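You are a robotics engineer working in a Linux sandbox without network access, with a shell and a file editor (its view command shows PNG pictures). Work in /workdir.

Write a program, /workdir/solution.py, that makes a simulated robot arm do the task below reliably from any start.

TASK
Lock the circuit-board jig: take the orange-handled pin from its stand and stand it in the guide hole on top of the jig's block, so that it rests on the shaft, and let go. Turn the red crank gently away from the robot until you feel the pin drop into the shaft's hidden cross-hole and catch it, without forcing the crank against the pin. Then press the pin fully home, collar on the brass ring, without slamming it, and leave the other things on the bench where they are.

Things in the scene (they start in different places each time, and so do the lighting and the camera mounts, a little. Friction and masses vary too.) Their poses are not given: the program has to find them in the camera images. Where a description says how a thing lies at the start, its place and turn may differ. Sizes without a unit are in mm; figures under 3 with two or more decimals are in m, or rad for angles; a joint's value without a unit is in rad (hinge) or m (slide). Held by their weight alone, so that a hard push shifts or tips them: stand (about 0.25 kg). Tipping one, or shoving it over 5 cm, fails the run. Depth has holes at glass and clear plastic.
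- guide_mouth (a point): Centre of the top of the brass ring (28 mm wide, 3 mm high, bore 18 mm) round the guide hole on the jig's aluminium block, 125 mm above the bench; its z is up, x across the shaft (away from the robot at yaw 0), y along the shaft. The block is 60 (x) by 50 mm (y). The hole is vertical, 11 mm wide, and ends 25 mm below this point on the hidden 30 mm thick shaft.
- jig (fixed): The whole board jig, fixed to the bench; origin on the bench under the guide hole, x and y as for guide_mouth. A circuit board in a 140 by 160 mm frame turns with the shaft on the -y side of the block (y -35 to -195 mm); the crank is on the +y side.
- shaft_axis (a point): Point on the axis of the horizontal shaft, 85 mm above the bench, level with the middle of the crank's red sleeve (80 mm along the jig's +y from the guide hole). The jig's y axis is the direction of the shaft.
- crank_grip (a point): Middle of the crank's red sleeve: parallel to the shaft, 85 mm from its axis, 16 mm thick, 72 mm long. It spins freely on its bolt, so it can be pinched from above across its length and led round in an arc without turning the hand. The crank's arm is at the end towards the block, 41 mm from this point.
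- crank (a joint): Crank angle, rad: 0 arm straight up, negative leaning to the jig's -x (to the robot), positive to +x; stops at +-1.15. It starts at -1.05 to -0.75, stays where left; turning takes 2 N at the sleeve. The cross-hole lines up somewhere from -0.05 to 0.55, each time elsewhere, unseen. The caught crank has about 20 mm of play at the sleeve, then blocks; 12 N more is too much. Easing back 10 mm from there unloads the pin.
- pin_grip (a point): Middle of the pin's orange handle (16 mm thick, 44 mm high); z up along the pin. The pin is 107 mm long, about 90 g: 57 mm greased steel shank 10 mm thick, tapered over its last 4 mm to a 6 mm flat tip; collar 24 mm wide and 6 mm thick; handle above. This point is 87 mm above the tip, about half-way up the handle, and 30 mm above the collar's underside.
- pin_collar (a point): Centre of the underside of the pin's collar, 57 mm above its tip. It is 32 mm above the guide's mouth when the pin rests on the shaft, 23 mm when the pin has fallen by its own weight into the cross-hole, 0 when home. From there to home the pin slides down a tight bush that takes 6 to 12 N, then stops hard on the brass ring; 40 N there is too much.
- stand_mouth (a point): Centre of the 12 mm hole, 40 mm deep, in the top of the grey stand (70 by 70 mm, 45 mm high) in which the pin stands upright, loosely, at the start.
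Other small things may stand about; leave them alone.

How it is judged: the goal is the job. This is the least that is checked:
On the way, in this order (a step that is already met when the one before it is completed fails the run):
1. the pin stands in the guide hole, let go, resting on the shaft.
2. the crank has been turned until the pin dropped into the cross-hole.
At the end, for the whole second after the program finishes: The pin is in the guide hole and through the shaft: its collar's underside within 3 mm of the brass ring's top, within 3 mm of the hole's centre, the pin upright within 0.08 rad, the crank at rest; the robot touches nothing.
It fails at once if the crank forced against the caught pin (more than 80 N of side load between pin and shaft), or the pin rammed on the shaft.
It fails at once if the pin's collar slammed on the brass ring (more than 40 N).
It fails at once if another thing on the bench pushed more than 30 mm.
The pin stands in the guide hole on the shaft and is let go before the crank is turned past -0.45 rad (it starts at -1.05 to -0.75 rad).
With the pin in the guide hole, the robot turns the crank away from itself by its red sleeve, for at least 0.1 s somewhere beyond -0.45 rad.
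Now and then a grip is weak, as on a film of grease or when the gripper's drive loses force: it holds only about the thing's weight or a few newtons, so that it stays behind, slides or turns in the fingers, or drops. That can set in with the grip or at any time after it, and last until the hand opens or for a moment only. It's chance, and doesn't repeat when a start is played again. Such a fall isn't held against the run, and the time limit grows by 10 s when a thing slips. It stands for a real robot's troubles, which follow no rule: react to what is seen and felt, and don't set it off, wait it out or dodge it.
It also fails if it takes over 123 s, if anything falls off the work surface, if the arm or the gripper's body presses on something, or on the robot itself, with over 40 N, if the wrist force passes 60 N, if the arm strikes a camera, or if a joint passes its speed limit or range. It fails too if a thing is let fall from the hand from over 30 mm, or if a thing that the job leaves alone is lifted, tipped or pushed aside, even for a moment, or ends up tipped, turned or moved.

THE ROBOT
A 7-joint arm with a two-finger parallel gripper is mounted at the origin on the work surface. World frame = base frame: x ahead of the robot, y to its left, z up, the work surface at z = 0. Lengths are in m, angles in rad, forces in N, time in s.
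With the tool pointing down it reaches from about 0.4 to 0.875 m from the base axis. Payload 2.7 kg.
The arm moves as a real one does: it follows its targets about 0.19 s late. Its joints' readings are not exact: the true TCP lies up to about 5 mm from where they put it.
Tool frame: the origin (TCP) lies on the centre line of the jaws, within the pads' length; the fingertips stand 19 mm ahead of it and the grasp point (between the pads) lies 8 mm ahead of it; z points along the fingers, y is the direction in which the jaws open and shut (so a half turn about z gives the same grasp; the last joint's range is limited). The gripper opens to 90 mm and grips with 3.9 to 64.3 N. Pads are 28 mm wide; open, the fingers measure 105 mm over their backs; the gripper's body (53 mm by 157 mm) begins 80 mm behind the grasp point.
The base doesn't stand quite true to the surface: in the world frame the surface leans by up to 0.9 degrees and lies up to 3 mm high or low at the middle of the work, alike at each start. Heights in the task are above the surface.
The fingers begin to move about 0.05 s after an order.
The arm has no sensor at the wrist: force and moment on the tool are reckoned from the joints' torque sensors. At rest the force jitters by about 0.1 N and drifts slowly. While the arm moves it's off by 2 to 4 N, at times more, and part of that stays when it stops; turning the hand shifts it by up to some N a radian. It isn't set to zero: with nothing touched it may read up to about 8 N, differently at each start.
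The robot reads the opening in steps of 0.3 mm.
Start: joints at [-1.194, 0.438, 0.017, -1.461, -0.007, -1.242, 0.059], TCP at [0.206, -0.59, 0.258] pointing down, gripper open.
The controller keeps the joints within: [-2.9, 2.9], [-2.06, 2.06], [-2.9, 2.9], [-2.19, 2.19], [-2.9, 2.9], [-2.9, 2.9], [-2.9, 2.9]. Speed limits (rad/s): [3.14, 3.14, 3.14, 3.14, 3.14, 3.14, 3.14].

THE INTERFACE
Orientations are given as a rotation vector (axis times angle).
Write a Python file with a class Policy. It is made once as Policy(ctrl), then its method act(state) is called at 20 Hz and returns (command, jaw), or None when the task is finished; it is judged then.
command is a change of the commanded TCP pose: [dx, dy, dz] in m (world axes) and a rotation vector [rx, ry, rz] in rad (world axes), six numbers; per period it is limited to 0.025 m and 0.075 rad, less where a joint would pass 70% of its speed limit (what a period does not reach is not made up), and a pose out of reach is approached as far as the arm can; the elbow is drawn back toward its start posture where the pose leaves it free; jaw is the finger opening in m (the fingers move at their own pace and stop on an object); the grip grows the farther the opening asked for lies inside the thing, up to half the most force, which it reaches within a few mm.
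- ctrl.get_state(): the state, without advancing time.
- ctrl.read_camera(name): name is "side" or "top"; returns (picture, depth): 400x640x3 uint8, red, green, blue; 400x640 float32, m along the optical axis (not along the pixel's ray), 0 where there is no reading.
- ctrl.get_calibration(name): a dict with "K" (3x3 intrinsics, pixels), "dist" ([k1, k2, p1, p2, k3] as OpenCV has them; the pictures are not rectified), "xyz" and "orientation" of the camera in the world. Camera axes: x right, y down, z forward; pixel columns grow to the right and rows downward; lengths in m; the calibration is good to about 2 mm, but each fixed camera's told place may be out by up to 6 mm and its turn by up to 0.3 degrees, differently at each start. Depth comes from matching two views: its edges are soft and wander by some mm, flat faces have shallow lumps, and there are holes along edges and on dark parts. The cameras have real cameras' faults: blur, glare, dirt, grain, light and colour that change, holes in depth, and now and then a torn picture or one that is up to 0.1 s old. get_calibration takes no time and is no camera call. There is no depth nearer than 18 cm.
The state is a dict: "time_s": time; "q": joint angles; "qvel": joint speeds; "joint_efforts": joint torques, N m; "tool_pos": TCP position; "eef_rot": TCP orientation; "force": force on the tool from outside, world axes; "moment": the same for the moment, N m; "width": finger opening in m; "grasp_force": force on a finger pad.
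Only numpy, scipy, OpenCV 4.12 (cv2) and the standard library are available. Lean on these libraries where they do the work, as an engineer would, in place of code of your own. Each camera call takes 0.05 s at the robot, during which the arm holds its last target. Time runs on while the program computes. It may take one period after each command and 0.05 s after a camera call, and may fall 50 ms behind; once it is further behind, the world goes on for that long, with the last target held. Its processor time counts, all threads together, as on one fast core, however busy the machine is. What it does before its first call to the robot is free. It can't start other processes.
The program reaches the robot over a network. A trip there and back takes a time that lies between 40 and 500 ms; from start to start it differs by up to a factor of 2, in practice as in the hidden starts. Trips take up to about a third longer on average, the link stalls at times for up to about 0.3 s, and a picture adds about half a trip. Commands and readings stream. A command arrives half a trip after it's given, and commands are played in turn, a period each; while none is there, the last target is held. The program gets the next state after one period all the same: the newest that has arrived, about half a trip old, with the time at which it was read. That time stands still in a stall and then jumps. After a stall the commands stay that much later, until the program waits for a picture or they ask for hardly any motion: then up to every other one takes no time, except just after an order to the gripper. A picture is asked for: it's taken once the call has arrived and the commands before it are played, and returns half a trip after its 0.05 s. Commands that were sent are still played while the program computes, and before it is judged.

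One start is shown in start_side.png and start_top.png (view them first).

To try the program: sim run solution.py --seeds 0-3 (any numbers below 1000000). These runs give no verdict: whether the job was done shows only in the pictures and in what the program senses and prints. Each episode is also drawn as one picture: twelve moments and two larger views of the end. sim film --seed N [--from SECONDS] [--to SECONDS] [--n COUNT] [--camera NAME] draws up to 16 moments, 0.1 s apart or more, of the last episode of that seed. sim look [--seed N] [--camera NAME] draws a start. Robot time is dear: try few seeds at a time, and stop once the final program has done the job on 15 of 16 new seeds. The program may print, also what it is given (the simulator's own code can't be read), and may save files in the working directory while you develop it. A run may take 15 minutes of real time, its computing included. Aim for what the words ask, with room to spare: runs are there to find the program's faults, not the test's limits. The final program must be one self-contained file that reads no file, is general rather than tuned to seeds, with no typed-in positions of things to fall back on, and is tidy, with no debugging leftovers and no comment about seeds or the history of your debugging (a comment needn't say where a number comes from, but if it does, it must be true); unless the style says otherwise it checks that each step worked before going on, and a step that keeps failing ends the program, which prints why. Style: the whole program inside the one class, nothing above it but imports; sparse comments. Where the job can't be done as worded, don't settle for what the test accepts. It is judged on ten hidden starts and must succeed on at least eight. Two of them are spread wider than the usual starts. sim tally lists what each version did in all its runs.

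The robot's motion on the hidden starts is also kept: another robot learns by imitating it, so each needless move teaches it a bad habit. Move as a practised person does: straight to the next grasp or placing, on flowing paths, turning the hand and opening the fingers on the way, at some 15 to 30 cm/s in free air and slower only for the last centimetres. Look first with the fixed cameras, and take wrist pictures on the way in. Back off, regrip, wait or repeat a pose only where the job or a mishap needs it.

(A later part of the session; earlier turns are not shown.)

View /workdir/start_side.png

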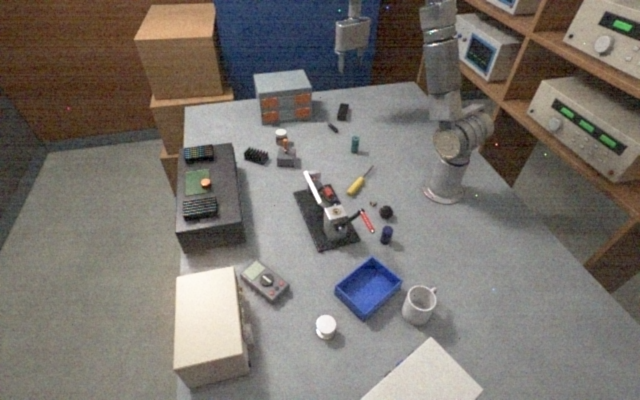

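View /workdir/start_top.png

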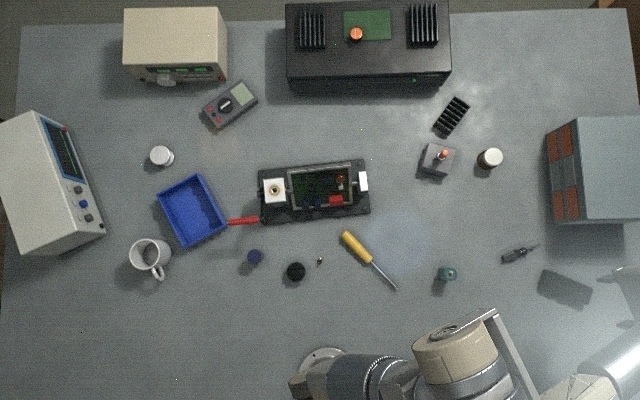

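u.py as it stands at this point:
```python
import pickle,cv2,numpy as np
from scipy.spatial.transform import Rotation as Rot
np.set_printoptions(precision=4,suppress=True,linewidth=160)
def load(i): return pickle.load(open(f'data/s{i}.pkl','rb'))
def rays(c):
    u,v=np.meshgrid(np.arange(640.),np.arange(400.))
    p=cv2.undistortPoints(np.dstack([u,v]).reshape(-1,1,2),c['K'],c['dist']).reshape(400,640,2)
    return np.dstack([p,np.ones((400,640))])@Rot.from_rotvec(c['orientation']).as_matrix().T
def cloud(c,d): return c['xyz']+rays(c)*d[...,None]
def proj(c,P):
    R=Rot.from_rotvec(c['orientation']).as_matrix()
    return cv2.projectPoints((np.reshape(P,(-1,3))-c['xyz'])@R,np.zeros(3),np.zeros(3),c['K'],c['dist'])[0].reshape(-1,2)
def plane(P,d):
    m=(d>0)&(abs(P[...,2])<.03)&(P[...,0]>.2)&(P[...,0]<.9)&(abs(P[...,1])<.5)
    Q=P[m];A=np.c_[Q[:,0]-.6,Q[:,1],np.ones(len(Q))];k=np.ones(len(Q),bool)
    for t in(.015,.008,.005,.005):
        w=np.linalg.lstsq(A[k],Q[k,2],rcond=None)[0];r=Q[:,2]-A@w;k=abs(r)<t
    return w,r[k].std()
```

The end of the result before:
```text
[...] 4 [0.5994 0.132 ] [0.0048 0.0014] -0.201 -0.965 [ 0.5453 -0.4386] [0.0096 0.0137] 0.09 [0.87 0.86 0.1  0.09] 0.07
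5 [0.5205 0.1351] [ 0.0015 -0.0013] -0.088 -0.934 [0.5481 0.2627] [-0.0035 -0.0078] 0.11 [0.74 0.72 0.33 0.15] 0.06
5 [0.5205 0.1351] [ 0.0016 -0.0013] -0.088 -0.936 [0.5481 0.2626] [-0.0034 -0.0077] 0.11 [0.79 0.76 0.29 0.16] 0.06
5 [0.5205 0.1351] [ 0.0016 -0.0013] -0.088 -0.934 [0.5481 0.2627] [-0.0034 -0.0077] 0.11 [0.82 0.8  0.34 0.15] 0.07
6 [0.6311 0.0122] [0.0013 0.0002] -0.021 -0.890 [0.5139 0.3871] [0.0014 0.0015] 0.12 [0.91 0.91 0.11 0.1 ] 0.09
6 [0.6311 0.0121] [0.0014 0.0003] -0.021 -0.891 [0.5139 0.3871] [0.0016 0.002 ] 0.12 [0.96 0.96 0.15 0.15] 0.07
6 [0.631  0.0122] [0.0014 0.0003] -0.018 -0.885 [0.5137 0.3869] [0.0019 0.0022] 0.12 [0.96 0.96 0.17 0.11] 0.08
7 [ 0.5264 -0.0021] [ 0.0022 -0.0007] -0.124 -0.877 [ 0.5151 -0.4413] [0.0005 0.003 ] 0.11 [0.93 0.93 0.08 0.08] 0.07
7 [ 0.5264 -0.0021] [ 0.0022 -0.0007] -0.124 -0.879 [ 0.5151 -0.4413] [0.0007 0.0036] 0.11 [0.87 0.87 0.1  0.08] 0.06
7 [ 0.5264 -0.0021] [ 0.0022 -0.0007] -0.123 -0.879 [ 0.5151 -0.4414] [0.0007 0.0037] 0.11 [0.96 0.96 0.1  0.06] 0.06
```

```bash
cd /workdir; cat base.py > e1.py; cat >> e1.py <<'E'

    def act(self, state):
        self.state = state
        if not hasattr(self,'pos'):
            self.pos=np.array(state['tool_pos']);self.rot=Rotation.from_rotvec(state['eef_rot']);self.jaw=0.09;self.log=[];self.shots=[];self.tag=''
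        p,r=self.pos.copy(),self.rot
        try: next(self.steps)
        except StopIteration:
            import pickle
            pickle.dump(dict(log=self.log,shots=self.shots,info=self.info,cal={n:self.ctrl.get_calibration(n) for n in self.CAMERAS}),open('data/e%d.pkl'%int(self.cams['top']['pos'][0]*1e7),'wb'))
            return None
        self.log.append((self.tag,state,self.pos.copy(),self.jaw))
        return np.r_[self.pos-p,(self.rot*r.inv()).as_rotvec()],self.jaw
    def move(self,p,rot=None,T=1,jaw=None):
        p0,r0,j0=self.pos.copy(),self.rot,self.jaw;w=((rot or r0)*r0.inv()).as_rotvec() if rot is not None else np.zeros(3)
        n=int(T/.05)
        for i in range(1,n+1):
            s=i/n;s=s**3*(10-15*s+6*s*s)
            self.pos=p0+s*(p-p0);self.rot=Rotation.from_rotvec(w*s)*r0
            if jaw is not None:self.jaw=j0+s*(jaw-j0)
            yield
    def wait(self,T):
        for i in range(int(T/.05)): yield
    def snap(self):
        self.shots.append((self.tag,self.state,{n:self.ctrl.read_camera(n) for n in self.CAMERAS}))
    def hand(self,yaw,tilt):
        a,b=self.axes(yaw)
        return Rotation.from_rotvec(a*tilt)*Rotation.from_matrix(np.c_[-b,-a,-self.UP])
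    def job(self):
        V={n:self.picture(n) for n in self.CAMERAS};P=self.cloud('top',V['top']['depth'])
        m,yaw,a=self.find_jig(V,P);pin=self.find_pin_in_stand(V,P)
        d=(m['side']-m['top'])/2;mouth=m['top']+d;pin=pin+d
        self.info=(m,yaw,a,pin)
        R=self.hand(yaw,.45);off=-R.apply([0,0,.008]);U=self.UP
        self.tag='app';yield from self.move(pin+off+.07*U,R,2.5,.05)
        yield from self.move(pin+off+.002*U,R,1);yield from self.wait(.5);self.snap()
        self.tag='close';yield from self.move(self.pos.copy(),R,.6,.02)
        for j in np.arange(.02,.008,-.0005):
            self.jaw=j;yield from self.wait(.1)
        yield from self.wait(.5);self.snap()
        self.tag='lift';yield from self.move(pin+off+.16*U,R,1.2)
        self.tag='carry';yield from self.move(mouth+off+.125*U,R,2)
        yield from self.move(mouth+off+.1*U,R,.7);self.tag='hover';yield from self.wait(.8);self.snap()
        self.tag='ins';f0=self.state['force'].copy()
        for i in range(200):
            self.pos=self.pos-U*.0003;yield
            if np.linalg.norm(self.state['force']-f0)>9:break
        self.tag='stop';yield from self.wait(1);self.snap()
        self.tag='open';yield from self.move(self.pos.copy(),R,.6,.05);yield from self.wait(.5)
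        self.tag='up';yield from self.move(self.pos+.04*U,self.hand(yaw,0),1);yield from self.wait(.5);self.snap()
E
sed -i 's/((rot or r0)\*r0/(rot*r0/' e1.py; sim run e1.py --seeds 0-1; ls pics data
```

```text
seed 0: ran (28.92 s, 0.08 s of it while the program computed)
  peaks (forces smoothed over 0.04 s; joint_speed as a share of its limit): {'wrist_N': 22.76, 'joint_speed': 0.33}
seed 1: ran (28.57 s, 0.07 s of it while the program computed)
  peaks (forces smoothed over 0.04 s; joint_speed as a share of its limit): {'wrist_N': 17.49, 'joint_speed': 0.25}
seed 0 drawn, picture: /workdir/pics/film_10_0.png
seed 1 drawn, picture: /workdir/pics/film_10_1.png
2 run
data:
e2889883.pkl
e3066041.pkl
s0.pkl
s1.pkl
s2.pkl
s3.pkl
s4.pkl
s5.pkl
s6.pkl
s7.pkl

pics:
a.png
all_side.png
all_top.png
b.png
c.png
film_10_0.png
film_10_1.png
```

```bash
cd /workdir; cat > v2.py <<'E'
from u import *
import sys
rows=[]
for f in ('e3066041','e2889883'):
    d=pickle.load(open(f'data/{f}.pkl','rb'))
    for n in('top','side'):
        row=[]
        for tag,st,sh in d['shots']:
            u,v=proj(d['cal'][n],st['tool_pos']-[0,0,.03])[0].astype(int)
            row.append(cv2.resize(sh[n][0][v-35:v+35,u-35:u+35,::-1],None,fx=5,fy=5,interpolation=cv2.INTER_CUBIC))
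        rows.append(np.hstack(row))
    for i,(tag,st,p,j) in enumerate(d['log']):
        if i%5==0 or (tag in('ins','stop') and d['log'][min(i+22,len(d['log'])-1)][0]!='ins' and i%2==0): print(i,tag,'%.2f'%st['time_s'],(p*1e3).round(1),((st['tool_pos']-p)*1e3).round(1),st['force'].round(1),'%.1f %.1f %.1f'%(j*1e3,st['width']*1e3,st['grasp_force']))
cv2.imwrite('pics/a.png',np.vstack(rows))
E
python3 v2.py
```

View /workdir/pics/a.png

View /workdir/pics/film_10_0.png

```text
0 app 0.00 [ 205.9 -589.7  256.6] [-0. -0.  0.] [ 2.7  3.4 -5.6] 90.0 89.7 0.0
5 app 0.89 [ 211.  -587.2  255.3] [-5.2 -2.5  1.3] [ 2.8  3.3 -5.6] 89.4 89.7 0.0
10 app 1.17 [ 232.8 -576.7  250. ] [-27.  -13.    6.7] [ 2.8  3.3 -5.5] 87.0 89.7 0.0
15 app 1.39 [ 274.8 -556.4  239.6] [-63.8 -29.6  17.4] [ 1.2  3.7 -7. ] 82.4 88.1 0.0
20 app 1.68 [ 333.5 -528.   225.1] [-90.9 -43.9  25.9] [ 1.6  4.6 -6.5] 75.9 83.7 0.0
25 app 1.91 [ 400.4 -495.7  208.6] [-114.1  -55.6   31.6] [ 2.7  2.9 -6.1] 68.5 78.3 0.0
30 app 2.13 [ 465.3 -464.3  192.6] [-130.2  -63.7   35.5] [ 2.7  3.7 -6.5] 61.3 72.5 0.0
35 app 2.41 [ 518.1 -438.8  179.5] [-112.6  -55.8   31.2] [ 3.2  2.6 -5. ] 55.5 64.7 0.0
40 app 2.66 [ 552.1 -422.4  171.1] [-83.2 -41.7  23.8] [ 4.5  2.1 -4. ] 51.7 58.2 0.0
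45 app 2.91 [ 566.3 -415.5  167.6] [-47.8 -24.4  15. ] [ 6.5  1.2 -3.5] 50.2 53.3 0.0
50 app 3.14 [ 567.9 -414.7  167.1] [-18.4 -10.    7.7] [ 5.6 -0.7 -3.9] 50.0 51.0 0.0
55 app 3.37 [ 567.9 -414.7  156.1] [-3.8 -2.5 13.7] [ 4.8  0.1 -2.8] 50.0 50.2 0.0
60 app 3.67 [ 567.9 -414.7  126.9] [ 1.4  1.9 41.2] [ 4.2  1.4 -3.2] 50.0 49.9 0.0
65 app 3.91 [ 567.9 -414.7  103.1] [ 3.4  0.6 53.4] [ 6.2  1.4 -2.1] 50.0 49.9 0.0
70 app 4.15 [ 567.9 -414.7   99.2] [ 0.6 -0.1 27.6] [ 6.5  2.6 -2.2] 50.0 49.9 0.0
75 app 4.42 [ 567.9 -414.7   99.2] [-0.1 -0.2  4.8] [ 5.3  1.5 -4.6] 50.0 49.9 0.0
80 close 4.67 [ 567.9 -414.7   99.2] [ 0.2 -0.5  1.4] [ 5.6  1.2 -2.7] 49.8 49.9 0.0
85 close 5.65 [ 567.9 -414.7   99.2] [ 0.1 -0.4  0.8] [ 5.3  0.8 -2.7] 32.5 49.9 0.0
90 close 5.88 [ 567.9 -414.7   99.2] [-0.  -0.3  0.6] [ 5.9  1.1 -2.9] 20.0 40.6 0.0
95 close 6.13 [ 567.9 -414.7   99.2] [-0.  -0.5  0.4] [ 5.7  1.3 -3.3] 19.0 21.3 0.0
100 close 6.36 [ 567.9 -414.7   99.2] [-0.1 -0.3  0.3] [ 6.   1.5 -3. ] 18.0 19.8 0.1
105 close 6.65 [ 567.9 -414.7   99.2] [-0.1 -0.3  0.1] [ 5.8  1.5 -2.6] 16.5 18.2 0.2
110 close 6.90 [ 567.9 -414.7   99.2] [-0.1 -0.2 -0. ] [ 5.1  2.3 -1.9] 15.5 17.2 1.3
115 close 7.13 [ 567.9 -414.7   99.2] [-0.3 -0.3 -0.1] [3.7 2.7 0. ] 14.0 16.1 9.8
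120 close 7.40 [ 567.9 -414.7   99.2] [-0.1 -0.3  0. ] [4.4 1.9 0.3] 13.0 15.6 31.7
125 close 7.65 [ 567.9 -414.7   99.2] [-0.2 -0.2  0. ] [ 5.1  2.2 -1.4] 11.5 15.3 31.7
130 close 7.89 [ 567.9 -414.7   99.2] [ 0.1 -0.2  0.1] [ 6.   2.4 -3.8] 10.5 15.3 31.7
135 close 8.15 [ 567.9 -414.7   99.2] [ 0.1 -0.3  0.5] [ 6.3  2.6 -4.4] 9.0 15.3 31.7
140 close 8.39 [ 567.9 -414.7   99.2] [ 0.2 -0.4  0.8] [ 5.9  2.3 -4.1] 8.5 15.3 31.7
145 close 8.64 [ 567.9 -414.7   99.2] [ 0.3 -0.5  1. ] [ 5.9  2.4 -4.1] 8.5 15.3 31.7
150 lift 9.66 [ 567.9 -414.7  100.1] [ 0.1 -0.4  0. ] [ 6.3  1.9 -3.9] 8.5 15.3 31.7
155 lift 9.88 [ 567.9 -414.7  125.9] [  0.1  -0.4 -25.8] [ 6.3  1.8 -3.9] 8.5 15.3 31.7
160 lift 10.16 [ 567.9 -414.7  184.6] [ -0.4   0.3 -79.7] [ 7.4  2.1 -4.4] 8.5 15.3 31.7
165 lift 10.41 [ 567.9 -414.7  239. ] [ -1.   -0.  -95.8] [ 6.4  2.1 -4.9] 8.5 15.3 31.7
170 lift 10.65 [ 567.9 -414.7  257.1] [ -0.9  -1.1 -57.6] [ 6.9  0.6 -4.1] 8.5 15.3 31.7
175 carry 10.90 [ 567.2 -411.   257.2] [ -0.1  -5.3 -13.3] [ 6.   1.7 -4.4] 8.5 15.3 31.7
180 carry 11.12 [ 561.5 -380.   257.2] [  6.1 -35.4  -1. ] [ 5.7  0.7 -5.9] 8.5 15.3 31.7
185 carry 11.38 [ 549.  -311.2  257.2] [ 17.3 -99.5   3. ] [ 5.   0.1 -4.6] 8.5 15.3 31.7
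190 carry 11.65 [ 531.4 -215.3  257.2] [  29.8 -153.4    2.8] [ 6.5 -0.2 -3.2] 8.5 15.3 31.7
195 carry 11.90 [ 512.9 -114.4  257.2] [  35.8 -180.6    3.4] [ 8.3 -0.1 -4.2] 8.5 15.3 31.7
200 carry 12.14 [498.  -32.6 257.2] [  34.2 -168.1    3.9] [ 6.7 -0.1 -4.4] 8.5 15.3 31.7
205 carry 12.41 [489.5  13.6 257.2] [  22.1 -112.7    3.7] [ 5.8  1.1 -5.9] 8.5 15.3 31.7
210 carry 12.66 [487.4  25.2 257.2] [  9.6 -51.4   3.4] [ 7.   1.  -4.2] 8.5 15.3 31.7
215 carry 12.89 [487.4  25.3 252.9] [  2.6 -12.2   7.1] [ 6.3  0.3 -3.5] 8.5 15.3 31.7
220 carry 13.16 [487.4  25.3 236.5] [ 0.5 -0.1 21.9] [ 7.3  0.5 -3.2] 8.5 15.3 31.7
225 hover 13.36 [487.4  25.3 232.2] [ 0.5 -0.4 23.3] [ 5.5  0.3 -2. ] 8.5 15.3 31.7
230 hover 13.62 [487.4  25.3 232.2] [-0.1 -0.3  6.5] [ 6.6  0.1 -3.8] 8.5 15.3 31.7
235 hover 13.91 [487.4  25.3 232.2] [-0.3 -0.3  0.9] [ 6.5  1.4 -3.1] 8.5 15.3 31.7
240 hover 14.16 [487.4  25.3 232.2] [-1.2 -0.2 -0.2] [ 6.2  1.8 -3.2] 8.5 15.3 31.7
245 ins 15.07 [487.4  25.3 230.7] [ 0.1 -0.4  2.4] [ 5.7  1.  -4.3] 8.5 15.3 31.7
250 ins 15.35 [487.4  25.3 229.2] [-0.1 -0.3  3.4] [ 5.9  0.7 -4.2] 8.5 15.3 31.7
255 ins 15.56 [487.4  25.3 227.7] [-0.5 -0.1  3.7] [ 5.6  0.  -4.2] 8.5 15.3 31.7
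260 ins 15.85 [487.4  25.3 226.2] [-0.6 -0.1  3.5] [ 5.9  0.9 -4. ] 8.5 15.3 31.7
265 ins 16.10 [487.4  25.3 224.7] [-0.  -0.3  3.6] [ 6.   2.1 -3.9] 8.5 15.3 31.7
270 ins 16.33 [487.4  25.3 223.2] [ 0.3 -0.4  4. ] [ 5.1  1.9 -3.1] 8.5 15.3 31.7
275 ins 16.57 [487.4  25.3 221.7] [ 0.6 -0.5  4.2] [ 6.   2.2 -3.6] 8.5 15.3 31.7
280 ins 16.84 [487.4  25.3 220.2] [ 0.9 -0.5  4.3] [ 5.9  2.2 -3.9] 8.5 15.3 31.7
285 ins 17.10 [487.4  25.3 218.7] [ 1.3 -0.6  4.5] [ 6.2  1.8 -3.4] 8.5 15.3 31.7
290 ins 17.35 [487.4  25.3 217.2] [ 1.  -0.5  4.3] [ 6.2  1.  -3.6] 8.5 15.3 31.7
295 ins 17.57 [487.4  25.3 215.7] [ 0.3 -0.4  3.9] [ 5.6 -0.5 -4.8] 8.5 15.3 31.7
300 ins 17.83 [487.4  25.3 214.2] [ 0.1 -0.4  3.8] [ 4.8  0.8 -4.7] 8.5 15.3 31.7
305 ins 18.09 [487.4  25.3 212.7] [ 0.1 -0.4  3.7] [ 5.9  0.9 -3.7] 8.5 15.3 31.7
310 ins 18.32 [487.4  25.3 211.2] [ 0.1 -0.4  3.8] [ 6.   0.1 -4.2] 8.5 15.3 31.7
315 ins 18.56 [487.4  25.3 209.7] [ 0.1 -0.4  3.9] [ 6.1  0.1 -3.3] 8.5 15.3 31.7
320 ins 18.84 [487.4  25.3 208.2] [ 0.1 -0.5  3.9] [ 5.8  0.3 -3.7] 8.5 15.3 31.7
325 ins 19.09 [487.4  25.3 206.7] [ 0.1 -0.8  4. ] [ 6.8 -1.3 -2.8] 8.5 15.3 31.7
330 ins 19.35 [487.4  25.3 205.2] [ 0.1 -0.9  3.8] [ 6.  -1.3 -3.9] 8.5 15.3 31.7
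335 ins 19.57 [487.4  25.3 203.7] [ 0.1 -0.8  4. ] [ 6.9 -1.1 -3.1] 8.5 15.3 31.7
340 ins 19.85 [487.4  25.3 202.2] [ 0.1 -0.7  3.9] [ 6.4 -1.6 -2.5] 8.5 15.3 31.7
345 ins 20.07 [487.4  25.3 200.7] [ 0.1 -0.6  4. ] [ 6.5 -0.7 -2.1] 8.5 15.3 31.7
350 ins 20.33 [487.4  25.3 199.2] [ 0.1 -0.5  4. ] [ 6.4 -1.7 -2.2] 8.5 15.3 31.7
355 ins 20.57 [487.4  25.3 197.7] [ 0.1 -0.5  4. ] [ 7.  -2.3 -2.4] 8.5 15.3 31.7
360 ins 20.82 [487.4  25.3 196.2] [ 0.1 -0.5  4. ] [ 6.8 -2.3 -1.9] 8.5 15.3 31.7
365 ins 21.10 [487.4  25.3 194.7] [ 0.1 -0.5  3.9] [ 6.2 -2.4 -2.1] 8.5 15.3 31.7
370 ins 21.31 [487.4  25.3 193.2] [ 0.  -0.4  4.1] [ 5.4 -1.8 -1.8] 8.5 15.3 31.8
372 ins 21.39 [487.4  25.3 192.6] [ 0.  -0.4  4.2] [ 5.7 -2.1 -1.1] 8.5 15.3 31.8
374 ins 21.55 [487.4  25.3 192. ] [ 0.  -0.4  3.9] [ 5.8 -1.3 -2.1] 8.5 15.3 31.8
375 ins 21.59 [487.4  25.3 191.7] [ 0.  -0.4  3.9] [ 6.  -1.6 -2.4] 8.5 15.3 31.8
376 ins 21.64 [487.4  25.3 191.4] [ 0.  -0.4  3.9] [ 5.8 -1.5 -2.7] 8.5 15.3 31.8
378 ins 21.74 [487.4  25.3 190.8] [ 0.  -0.4  3.9] [ 5.9 -1.3 -2.6] 8.5 15.3 31.8
380 ins 21.85 [487.4  25.3 190.2] [ 0.  -0.4  3.9] [ 6.1 -1.2 -2.2] 8.5 15.3 31.8
382 ins 21.89 [487.4  25.3 189.6] [ 0.  -0.4  4.2] [ 5.9 -1.6 -2.2] 8.5 15.3 31.8
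384 ins 22.05 [487.4  25.3 189. ] [ 0.  -0.4  3.9] [ 5.2 -1.4 -1.8] 8.5 15.3 31.8
385 ins 22.10 [487.4  25.3 188.7] [ 0.  -0.4  3.9] [ 5.2 -1.6 -1.9] 8.5 15.3 31.8
386 ins 22.13 [487.4  25.3 188.4] [ 0.  -0.4  4. ] [ 5.3 -1.6 -2.2] 8.5 15.3 31.8
388 ins 22.15 [487.4  25.3 187.8] [ 0.  -0.4  4.5] [ 5.2 -1.6 -1.6] 8.5 15.3 31.8
390 ins 22.33 [487.4  25.3 187.2] [ 0.3 -0.2  4.8] [ 3.5 -1.7  4.5] 8.5 15.3 31.9
392 stop 22.43 [487.4  25.3 187.2] [ 0.3 -0.   4.7] [ 3.  -1.8  7.3] 8.5 15.3 31.9
394 stop 22.55 [487.4  25.3 187.2] [0.4 0.1 4.6] [ 1.8 -1.9  9.3] 8.5 15.3 31.9
395 stop 22.60 [487.4  25.3 187.2] [0.4 0.2 4.6] [ 1.8 -1.9 11.5] 8.5 15.3 32.0
396 stop 22.65 [487.4  25.3 187.2] [0.4 0.3 4.5] [ 1.6 -2.5 13. ] 8.5 15.3 32.0
398 stop 22.75 [487.4  25.3 187.2] [0.5 0.4 4.5] [ 1.1 -2.6 15.3] 8.5 15.3 32.0
400 stop 22.85 [487.4  25.3 187.2] [0.6 0.6 4.4] [ 0.6 -2.3 17.9] 8.5 15.3 32.1
402 stop 22.94 [487.4  25.3 187.2] [0.6 0.7 4.4] [ 0.5 -2.5 18.7] 8.5 15.3 32.1
404 stop 23.02 [487.4  25.3 187.2] [0.6 0.7 4.4] [ 0.4 -2.8 19. ] 8.5 15.3 32.1
405 stop 23.07 [487.4  25.3 187.2] [0.6 0.8 4.3] [ 0.4 -2.2 17.8] 8.5 15.3 32.1
406 stop 23.15 [487.4  25.3 187.2] [0.6 0.8 4.3] [ 0.5 -2.4 18.5] 8.5 15.3 32.1
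408 stop 23.21 [487.4  25.3 187.2] [0.6 0.8 4.3] [ 0.4 -2.4 18.5] 8.5 15.3 32.1
410 stop 23.35 [487.4  25.3 187.2] [0.6 0.8 4.3] [ 0.4 -2.3 18.5] 8.5 15.3 32.1
415 open 24.06 [487.4  25.3 187.2] [0.6 0.8 4.3] [ 0.4 -2.4 18.4] 25.7 15.3 32.1
420 open 24.50 [487.4  25.3 187.2] [0.6 0.8 4.3] [ 0.4 -2.5 18.4] 49.7 15.3 32.1
425 open 24.78 [487.4  25.3 187.2] [0.3 1.6 1. ] [ 4.6  2.5 -2.3] 50.0 31.2 0.0
430 open 25.04 [487.4  25.3 187.2] [0.2 1.6 0.8] [ 4.8  2.1 -2.2] 50.0 49.7 0.0
435 up 25.27 [487.4  25.3 189.5] [-0.   0.4 -1.7] [ 4.9  2.  -2.9] 50.0 49.9 0.0
440 up 25.52 [487.4  25.3 203.5] [ -0.2   0.  -15.8] [ 5.   2.4 -2.6] 50.0 49.9 0.0
445 up 25.75 [487.4  25.3 220.7] [ -1.9  -1.2 -34.6] [ 5.8  1.9 -1.5] 50.0 49.9 0.0
450 up 26.03 [487.4  25.3 227.2] [ -4.   -1.9 -32.5] [ 6.3  2.6 -3.3] 50.0 49.9 0.0
455 up 26.27 [487.4  25.3 227.2] [ -2.8  -0.8 -17.4] [ 5.7  1.6 -7.6] 50.0 49.9 0.0
460 up 26.54 [487.4  25.3 227.2] [-1.7  0.  -5.5] [ 5.2  1.5 -6.8] 50.0 49.9 0.0
0 app 0.00 [ 205.9 -589.7  256.6] [-0. -0.  0.] [-0.  -4.6 -1.5] 90.0 89.7 0.0
5 app 0.89 [ 210.4 -587.6  255.3] [-4.5 -2.1  1.3] [-0.  -4.5 -1.5] 89.4 89.7 0.0
10 app 1.13 [ 229.4 -578.6  250. ] [-23.5 -11.1   6.7] [-0.  -4.5 -1.3] 87.0 89.7 0.0
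15 app 1.35 [ 266.  -561.2  239.6] [-57.5 -26.   17.1] [-0.6 -4.9 -0.7] 82.4 88.7 0.0
20 app 1.64 [ 317.1 -536.9  225.1] [-82.5 -39.2  26.3] [-0.6 -3.6 -0.6] 75.9 84.2 0.0
25 app 1.88 [ 375.5 -509.3  208.6] [-104.4  -50.2   30.8] [-0.4 -4.4 -1.5] 68.5 79.0 0.0
30 app 2.11 [ 432.  -482.5  192.6] [-112.8  -54.5   33.1] [ 0.5 -5.3 -2.1] 61.3 72.5 0.0
35 app 2.38 [ 478.  -460.6  179.5] [-97.  -47.1  28.6] [ 0.1 -3.8 -2.9] 55.5 64.7 0.0
40 app 2.65 [ 507.7 -446.6  171.1] [-66.3 -32.4  19.7] [ 0.1 -5.2 -2.9] 51.7 57.5 0.0
45 app 2.83 [ 520.  -440.7  167.6] [-45.7 -22.4  13.7] [-0.5 -4.3 -4. ] 50.2 53.8 0.0
50 app 3.15 [ 521.5 -440.   167.1] [-11.1  -5.8   4. ] [ 0.5 -4.  -4.4] 50.0 50.4 0.0
55 app 3.39 [ 521.5 -440.   156.1] [-1.7 -1.4 12.5] [-1.  -5.1 -3.8] 50.0 49.9 0.0
60 app 3.63 [ 521.5 -440.   126.9] [-0.3 -0.5 40.8] [ 0.1 -4.6 -4.2] 50.0 49.9 0.0
65 app 3.89 [ 521.5 -440.   103.1] [ 2.  -0.8 50.7] [-0.1 -4.5 -2.4] 50.0 49.9 0.0
70 app 4.14 [ 521.5 -440.    99.2] [ 2.1  1.4 26.7] [ 0.5 -4.5 -4.3] 50.0 49.9 0.0
75 app 4.38 [ 521.5 -440.    99.2] [2.  1.9 6.2] [-1.3 -4.4 -5. ] 50.0 49.9 0.0
80 close 4.64 [ 521.5 -440.    99.2] [1.1 0.5 1.5] [-0.5 -5.5 -4.4] 49.8 49.9 0.0
85 close 5.58 [ 521.5 -440.    99.2] [0.7 0.3 1.1] [-0.4 -5.1 -3.8] 32.5 49.9 0.0
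90 close 5.83 [ 521.5 -440.    99.2] [-0.1 -0.4  0.4] [-0.4 -5.4 -3.6] 20.0 43.4 0.0
95 close 6.08 [ 521.5 -440.    99.2] [-0.4 -0.8  0.4] [-0.6 -5.2 -3.4] 19.0 22.9 0.0
100 close 6.33 [ 521.5 -440.    99.2] [-0.6 -1.   0.4] [-1.2 -5.  -3.9] 18.0 19.8 0.0
105 close 6.58 [ 521.5 -440.    99.2] [-0.9 -0.6  0.1] [-0.7 -4.6 -3.9] 16.5 18.5 0.0
110 close 6.82 [ 521.5 -440.    99.2] [-1.4 -1.2  0.1] [-0.2 -4.5 -3.6] 15.5 17.2 0.0
115 close 7.05 [ 521.5 -440.    99.2] [-1.  -1.   0.1] [-0.3 -5.5 -3.9] 14.0 16.1 1.8
120 close 7.33 [ 521.5 -440.    99.2] [-0.4 -0.4  0.1] [-1.  -6.  -4.1] 13.0 15.3 32.1
125 close 7.57 [ 521.5 -440.    99.2] [-0.1 -0.2  0.1] [-1.4 -6.  -4.2] 11.5 15.3 32.1
130 close 7.82 [ 521.5 -440.    99.2] [ 0.  -0.   0.1] [-1.  -6.1 -4.1] 10.5 15.3 32.1
135 close 8.07 [ 521.5 -440.    99.2] [0.1 0.1 0.1] [-0.8 -6.2 -4.1] 9.0 15.3 32.1
140 close 8.32 [ 521.5 -440.    99.2] [-0.  -0.2  0.1] [-0.1 -5.7 -4. ] 8.5 15.3 32.1
145 close 8.57 [ 521.5 -440.    99.2] [-0.2 -0.4  0.1] [-0.3 -5.6 -3.7] 8.5 15.3 32.1
150 lift 9.54 [ 521.5 -440.   100.1] [ 0.3 -0.2  0.1] [-1.  -5.9 -4.2] 8.5 15.3 32.1
155 lift 9.80 [ 521.5 -440.   125.9] [  0.3  -0.2 -25.6] [-0.9 -5.9 -3.9] 8.5 15.3 32.1
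160 lift 9.99 [ 521.5 -440.   184.6] [  0.4  -0.3 -83.7] [-1.2 -6.  -5.4] 8.5 15.3 32.1
165 lift 10.30 [ 521.5 -440.   239. ] [  -0.7   -0.3 -104.1] [ 1.2 -4.8 -7.6] 8.5 15.3 32.1
170 lift 10.55 [ 521.5 -440.   257.1] [ -0.6  -1.7 -63.4] [-0.  -5.  -6.9] 8.5 15.3 32.1
175 carry 10.75 [ 521.6 -435.6  257.2] [ -0.5  -6.3 -22. ] [ 0.9 -6.1 -5.6] 8.5 15.3 32.1
180 carry 11.01 [ 522.8 -399.1  257.2] [ -1.4 -41.8  -1.2] [ 1.5 -4.9 -6.3] 8.5 15.3 32.1
185 carry 11.30 [ 525.5 -318.1  257.2] [  -4.9 -116.     2.7] [ 0.8 -8.1 -6.3] 8.5 15.3 32.1
190 carry 11.53 [ 529.2 -205.   257.2] [  -4.5 -187.5    2.4] [ 1.  -7.6 -5.4] 8.5 15.3 32.1
195 carry 11.78 [533.1 -86.  257.2] [  -4.7 -226.7    3.1] [-0.4 -7.6 -5.3] 8.5 15.3 32.1
200 carry 12.03 [536.3  10.3 257.2] [  -4.1 -215.9    3.6] [ 0.9 -6.5 -4.8] 8.5 15.3 32.1
205 carry 12.30 [538.1  64.8 257.2] [  -3.  -145.5    3.4] [ 1.1 -6.  -3.3] 8.5 15.3 32.1
210 carry 12.55 [538.5  78.5 257.2] [ -1.1 -67.5   3.3] [ 1.2 -5.8 -4.9] 8.5 15.3 32.1
215 carry 12.81 [538.5  78.6 252.9] [  0.1 -15.9   7. ] [-0.2 -5.1 -6.2] 8.5 15.3 32.1
220 carry 13.03 [538.5  78.6 236.5] [ 0.1  0.8 22.6] [ 0.8 -6.4 -4.4] 8.5 15.3 32.1
225 hover 13.24 [538.5  78.6 232.2] [ 0.3  0.2 24.7] [ 0.3 -5.8 -3.9] 8.5 15.3 32.1
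230 hover 13.54 [538.5  78.6 232.2] [-0.2 -0.3  6.3] [ 1.4 -4.5 -4.1] 8.5 15.3 32.1
235 hover 13.80 [538.5  78.6 232.2] [-0.1 -0.3  1.2] [ 1.4 -4.6 -5.4] 8.5 15.3 32.1
240 hover 14.01 [538.5  78.6 232.2] [-0.5 -0.3  0.4] [ 1.1 -4.3 -5.6] 8.5 15.3 32.1
245 ins 14.99 [538.5  78.6 230.7] [ 0.1 -0.4  2.3] [ 0.5 -3.8 -6.1] 8.5 15.3 32.1
250 ins 15.27 [538.5  78.6 229.2] [-0.  -0.4  3.4] [ 0.3 -3.8 -6.3] 8.5 15.3 32.1
255 ins 15.53 [538.5  78.6 227.7] [-0.4 -0.3  3.7] [ 0.7 -4.6 -6. ] 8.5 15.3 32.1
260 ins 15.76 [538.5  78.6 226.2] [-0.5 -0.3  4.1] [ 0.1 -4.3 -6.1] 8.5 15.3 32.1
265 ins 15.99 [538.5  78.6 224.7] [ 0.5 -0.4  4.4] [-1.3 -4.9 -6.1] 8.5 15.3 32.1
270 ins 16.23 [538.5  78.6 223.2] [ 1.  -0.4  4.6] [-1.5 -5.4 -5.1] 8.5 15.3 32.1
275 ins 16.48 [538.5  78.6 221.7] [ 1.4 -0.5  5. ] [-1.5 -5.5 -5.2] 8.5 15.3 32.1
280 ins 16.77 [538.5  78.6 220.2] [ 0.3 -0.4  3.9] [-1.3 -5.3 -4.3] 8.5 15.3 32.1
285 ins 16.96 [538.5  78.6 218.7] [ 0.2 -0.4  4.2] [-1.4 -5.2 -4.3] 8.5 15.3 32.1
290 ins 17.27 [538.5  78.6 217.2] [ 0.1 -0.4  3.8] [-1.3 -4.8 -3.8] 8.5 15.3 32.1
295 ins 17.49 [538.5  78.6 215.7] [ 0.1 -0.4  3.9] [-0.6 -4.9 -4.1] 8.5 15.3 32.1
300 ins 17.73 [538.5  78.6 214.2] [ 0.1 -0.4  3.9] [-0.6 -4.5 -4.5] 8.5 15.3 32.1
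305 ins 18.01 [538.5  78.6 212.7] [ 0.1 -0.4  3.8] [-0.9 -4.  -4.1] 8.5 15.3 32.1
310 ins 18.23 [538.5  78.6 211.2] [ 0.1 -0.4  4. ] [-0.7 -5.3 -3.6] 8.5 15.3 32.1
315 ins 18.48 [538.5  78.6 209.7] [ 0.1 -0.4  3.9] [-0.8 -5.3 -3.6] 8.5 15.3 32.1
320 ins 18.77 [538.5  78.6 208.2] [ 0.2 -0.5  3.8] [ 0.1 -5.7 -3.9] 8.5 15.3 32.1
325 ins 19.02 [538.5  78.6 206.7] [ 0.4 -0.7  3.9] [ 0.9 -7.3 -3.1] 8.5 15.3 32.1
330 ins 19.24 [538.5  78.6 205.2] [ 0.4 -0.7  3.9] [ 1.5 -7.7 -3.4] 8.5 15.3 32.1
335 ins 19.51 [538.5  78.6 203.7] [ 0.3 -0.6  3.9] [ 2.8 -8.2 -3.9] 8.5 15.3 32.1
340 ins 19.77 [538.5  78.6 202.2] [ 0.3 -0.5  3.8] [ 2.2 -8.3 -4.4] 8.5 15.3 32.1
345 ins 20.02 [538.5  78.6 200.7] [ 0.3 -0.5  3.8] [ 2.6 -8.5 -4.3] 8.5 15.3 32.1
350 ins 20.22 [538.5  78.6 199.2] [ 0.2 -0.4  4.1] [ 2.4 -8.3 -4.4] 8.5 15.3 32.1
355 ins 20.50 [538.5  78.6 197.7] [ 0.2 -0.4  3.9] [ 3.1 -8.2 -5. ] 8.5 15.3 32.1
360 ins 20.75 [538.5  78.6 196.2] [ 0.2 -0.4  3.9] [ 3.1 -9.1 -3.6] 8.5 15.3 32.1
365 ins 21.02 [538.5  78.6 194.7] [ 0.2 -0.4  3.8] [ 3.7 -8.9 -3.9] 8.5 15.3 32.1
366 ins 21.04 [538.5  78.6 194.4] [ 0.2 -0.4  3.9] [ 3.3 -8.9 -3.8] 8.5 15.3 32.1
368 ins 21.16 [538.5  78.6 193.8] [ 0.2 -0.4  3.8] [ 4.  -9.2 -4.1] 8.5 15.3 32.1
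370 ins 21.24 [538.5  78.6 193.2] [ 0.2 -0.4  3.9] [ 4.4 -9.1 -4.1] 8.5 15.3 32.1
372 ins 21.35 [538.5  78.6 192.6] [ 0.2 -0.4  3.9] [ 4.  -8.7 -4. ] 8.5 15.3 32.1
374 ins 21.47 [538.5  78.6 192. ] [ 0.1 -0.4  3.8] [ 3.8 -8.5 -3.6] 8.5 15.3 32.1
375 ins 21.51 [538.5  78.6 191.7] [ 0.1 -0.4  3.8] [ 3.8 -8.3 -3.6] 8.5 15.3 32.1
376 ins 21.57 [538.5  78.6 191.4] [ 0.1 -0.4  3.8] [ 4.5 -8.3 -3.4] 8.5 15.3 32.1
378 ins 21.67 [538.5  78.6 190.8] [ 0.1 -0.4  3.8] [ 4.1 -8.4 -3.2] 8.5 15.3 32.1
380 ins 21.75 [538.5  78.6 190.2] [ 0.1 -0.4  3.9] [ 4.2 -8.1 -3.4] 8.5 15.3 32.1
382 ins 21.86 [538.5  78.6 189.6] [ 0.1 -0.4  3.8] [ 4.4 -7.6 -3. ] 8.5 15.3 32.1
384 ins 21.95 [538.5  78.6 189. ] [ 0.1 -0.4  3.9] [ 3.9 -8.1 -3.5] 8.5 15.3 32.1
385 ins 22.00 [538.5  78.6 188.7] [ 0.1 -0.4  3.9] [ 3.9 -8.2 -2.4] 8.5 15.3 32.1
386 ins 22.05 [538.5  78.6 188.4] [ 0.2 -0.4  4.1] [ 3.8 -8.4 -0.6] 8.5 15.3 32.1
388 stop 22.18 [538.5  78.6 188.1] [ 0.3 -0.3  4.3] [ 2.7 -8.6  2.9] 8.5 15.3 32.1
390 stop 22.27 [538.5  78.6 188.1] [ 0.4 -0.2  4.2] [ 2.2 -9.   5.4] 8.5 15.3 32.1
392 stop 22.32 [538.5  78.6 188.1] [ 0.4 -0.2  4.2] [ 1.8 -9.1  6.8] 8.5 15.3 32.1
394 stop 22.45 [538.5  78.6 188.1] [ 0.5 -0.2  4.1] [ 1.  -9.4 10.5] 8.5 15.3 32.1
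395 stop 22.52 [538.5  78.6 188.1] [ 0.5 -0.1  4.1] [ 1.1 -9.7 13.4] 8.5 15.3 32.1
396 stop 22.57 [538.5  78.6 188.1] [ 0.5 -0.1  4. ] [ 0.9 -9.6 13.6] 8.5 15.3 32.1
398 stop 22.61 [538.5  78.6 188.1] [ 0.5 -0.1  4. ] [ 0.8 -9.5 13.9] 8.5 15.3 32.1
400 stop 22.76 [538.5  78.6 188.1] [ 0.5 -0.1  4. ] [ 0.8 -9.5 14.2] 8.5 15.3 32.1
402 stop 22.87 [538.5  78.6 188.1] [ 0.5 -0.1  4. ] [ 0.8 -9.3 14.2] 8.5 15.3 32.1
404 stop 22.96 [538.5  78.6 188.1] [ 0.5 -0.2  4. ] [ 0.7 -9.2 14.2] 8.5 15.3 32.1
405 stop 23.01 [538.5  78.6 188.1] [ 0.5 -0.2  4. ] [ 0.7 -9.2 14.2] 8.5 15.3 32.1
406 stop 23.06 [538.5  78.6 188.1] [ 0.5 -0.2  4. ] [ 0.6 -9.1 14.2] 8.5 15.3 32.1
410 open 24.00 [538.5  78.6 188.1] [ 0.5 -0.2  4. ] [ 0.8 -8.7 14. ] 13.9 15.3 32.1
415 open 24.22 [538.5  78.6 188.1] [ 0.5 -0.2  4. ] [ 0.8 -8.7 13.9] 44.6 15.3 32.1
420 open 24.49 [538.5  78.6 188.1] [-1.9  0.7  0.2] [ 0.4 -4.9 -4.1] 50.0 31.2 0.0
425 open 24.71 [538.5  78.6 188.1] [-1.6  0.8 -0.1] [ 0.5 -4.8 -3.8] 50.0 49.4 0.0
430 up 25.00 [538.5  78.6 188.4] [-1.4  0.8 -0.5] [ 0.6 -5.1 -3.7] 50.0 49.9 0.0
435 up 25.23 [538.5  78.6 197.5] [-1.4  0.8 -9.6] [ 0.6 -5.  -3.7] 50.0 49.9 0.0
440 up 25.47 [538.5  78.6 215.4] [ -1.1  -1.1 -28.5] [ 0.6 -4.7 -3.8] 50.0 49.9 0.0
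445 up 25.76 [538.5  78.6 227. ] [  2.4  -1.6 -27.6] [ 1.5 -4.7 -4.2] 50.0 49.9 0.0
450 up 25.98 [538.5  78.6 228.1] [  2.1  -0.2 -12.8] [ 2.3 -5.4 -2.2] 50.0 49.9 0.0
455 up 26.25 [538.5  78.6 228.1] [ 2.3  1.3 -0.9] [ 0.5 -3.  -3.2] 50.0 49.9 0.0
```

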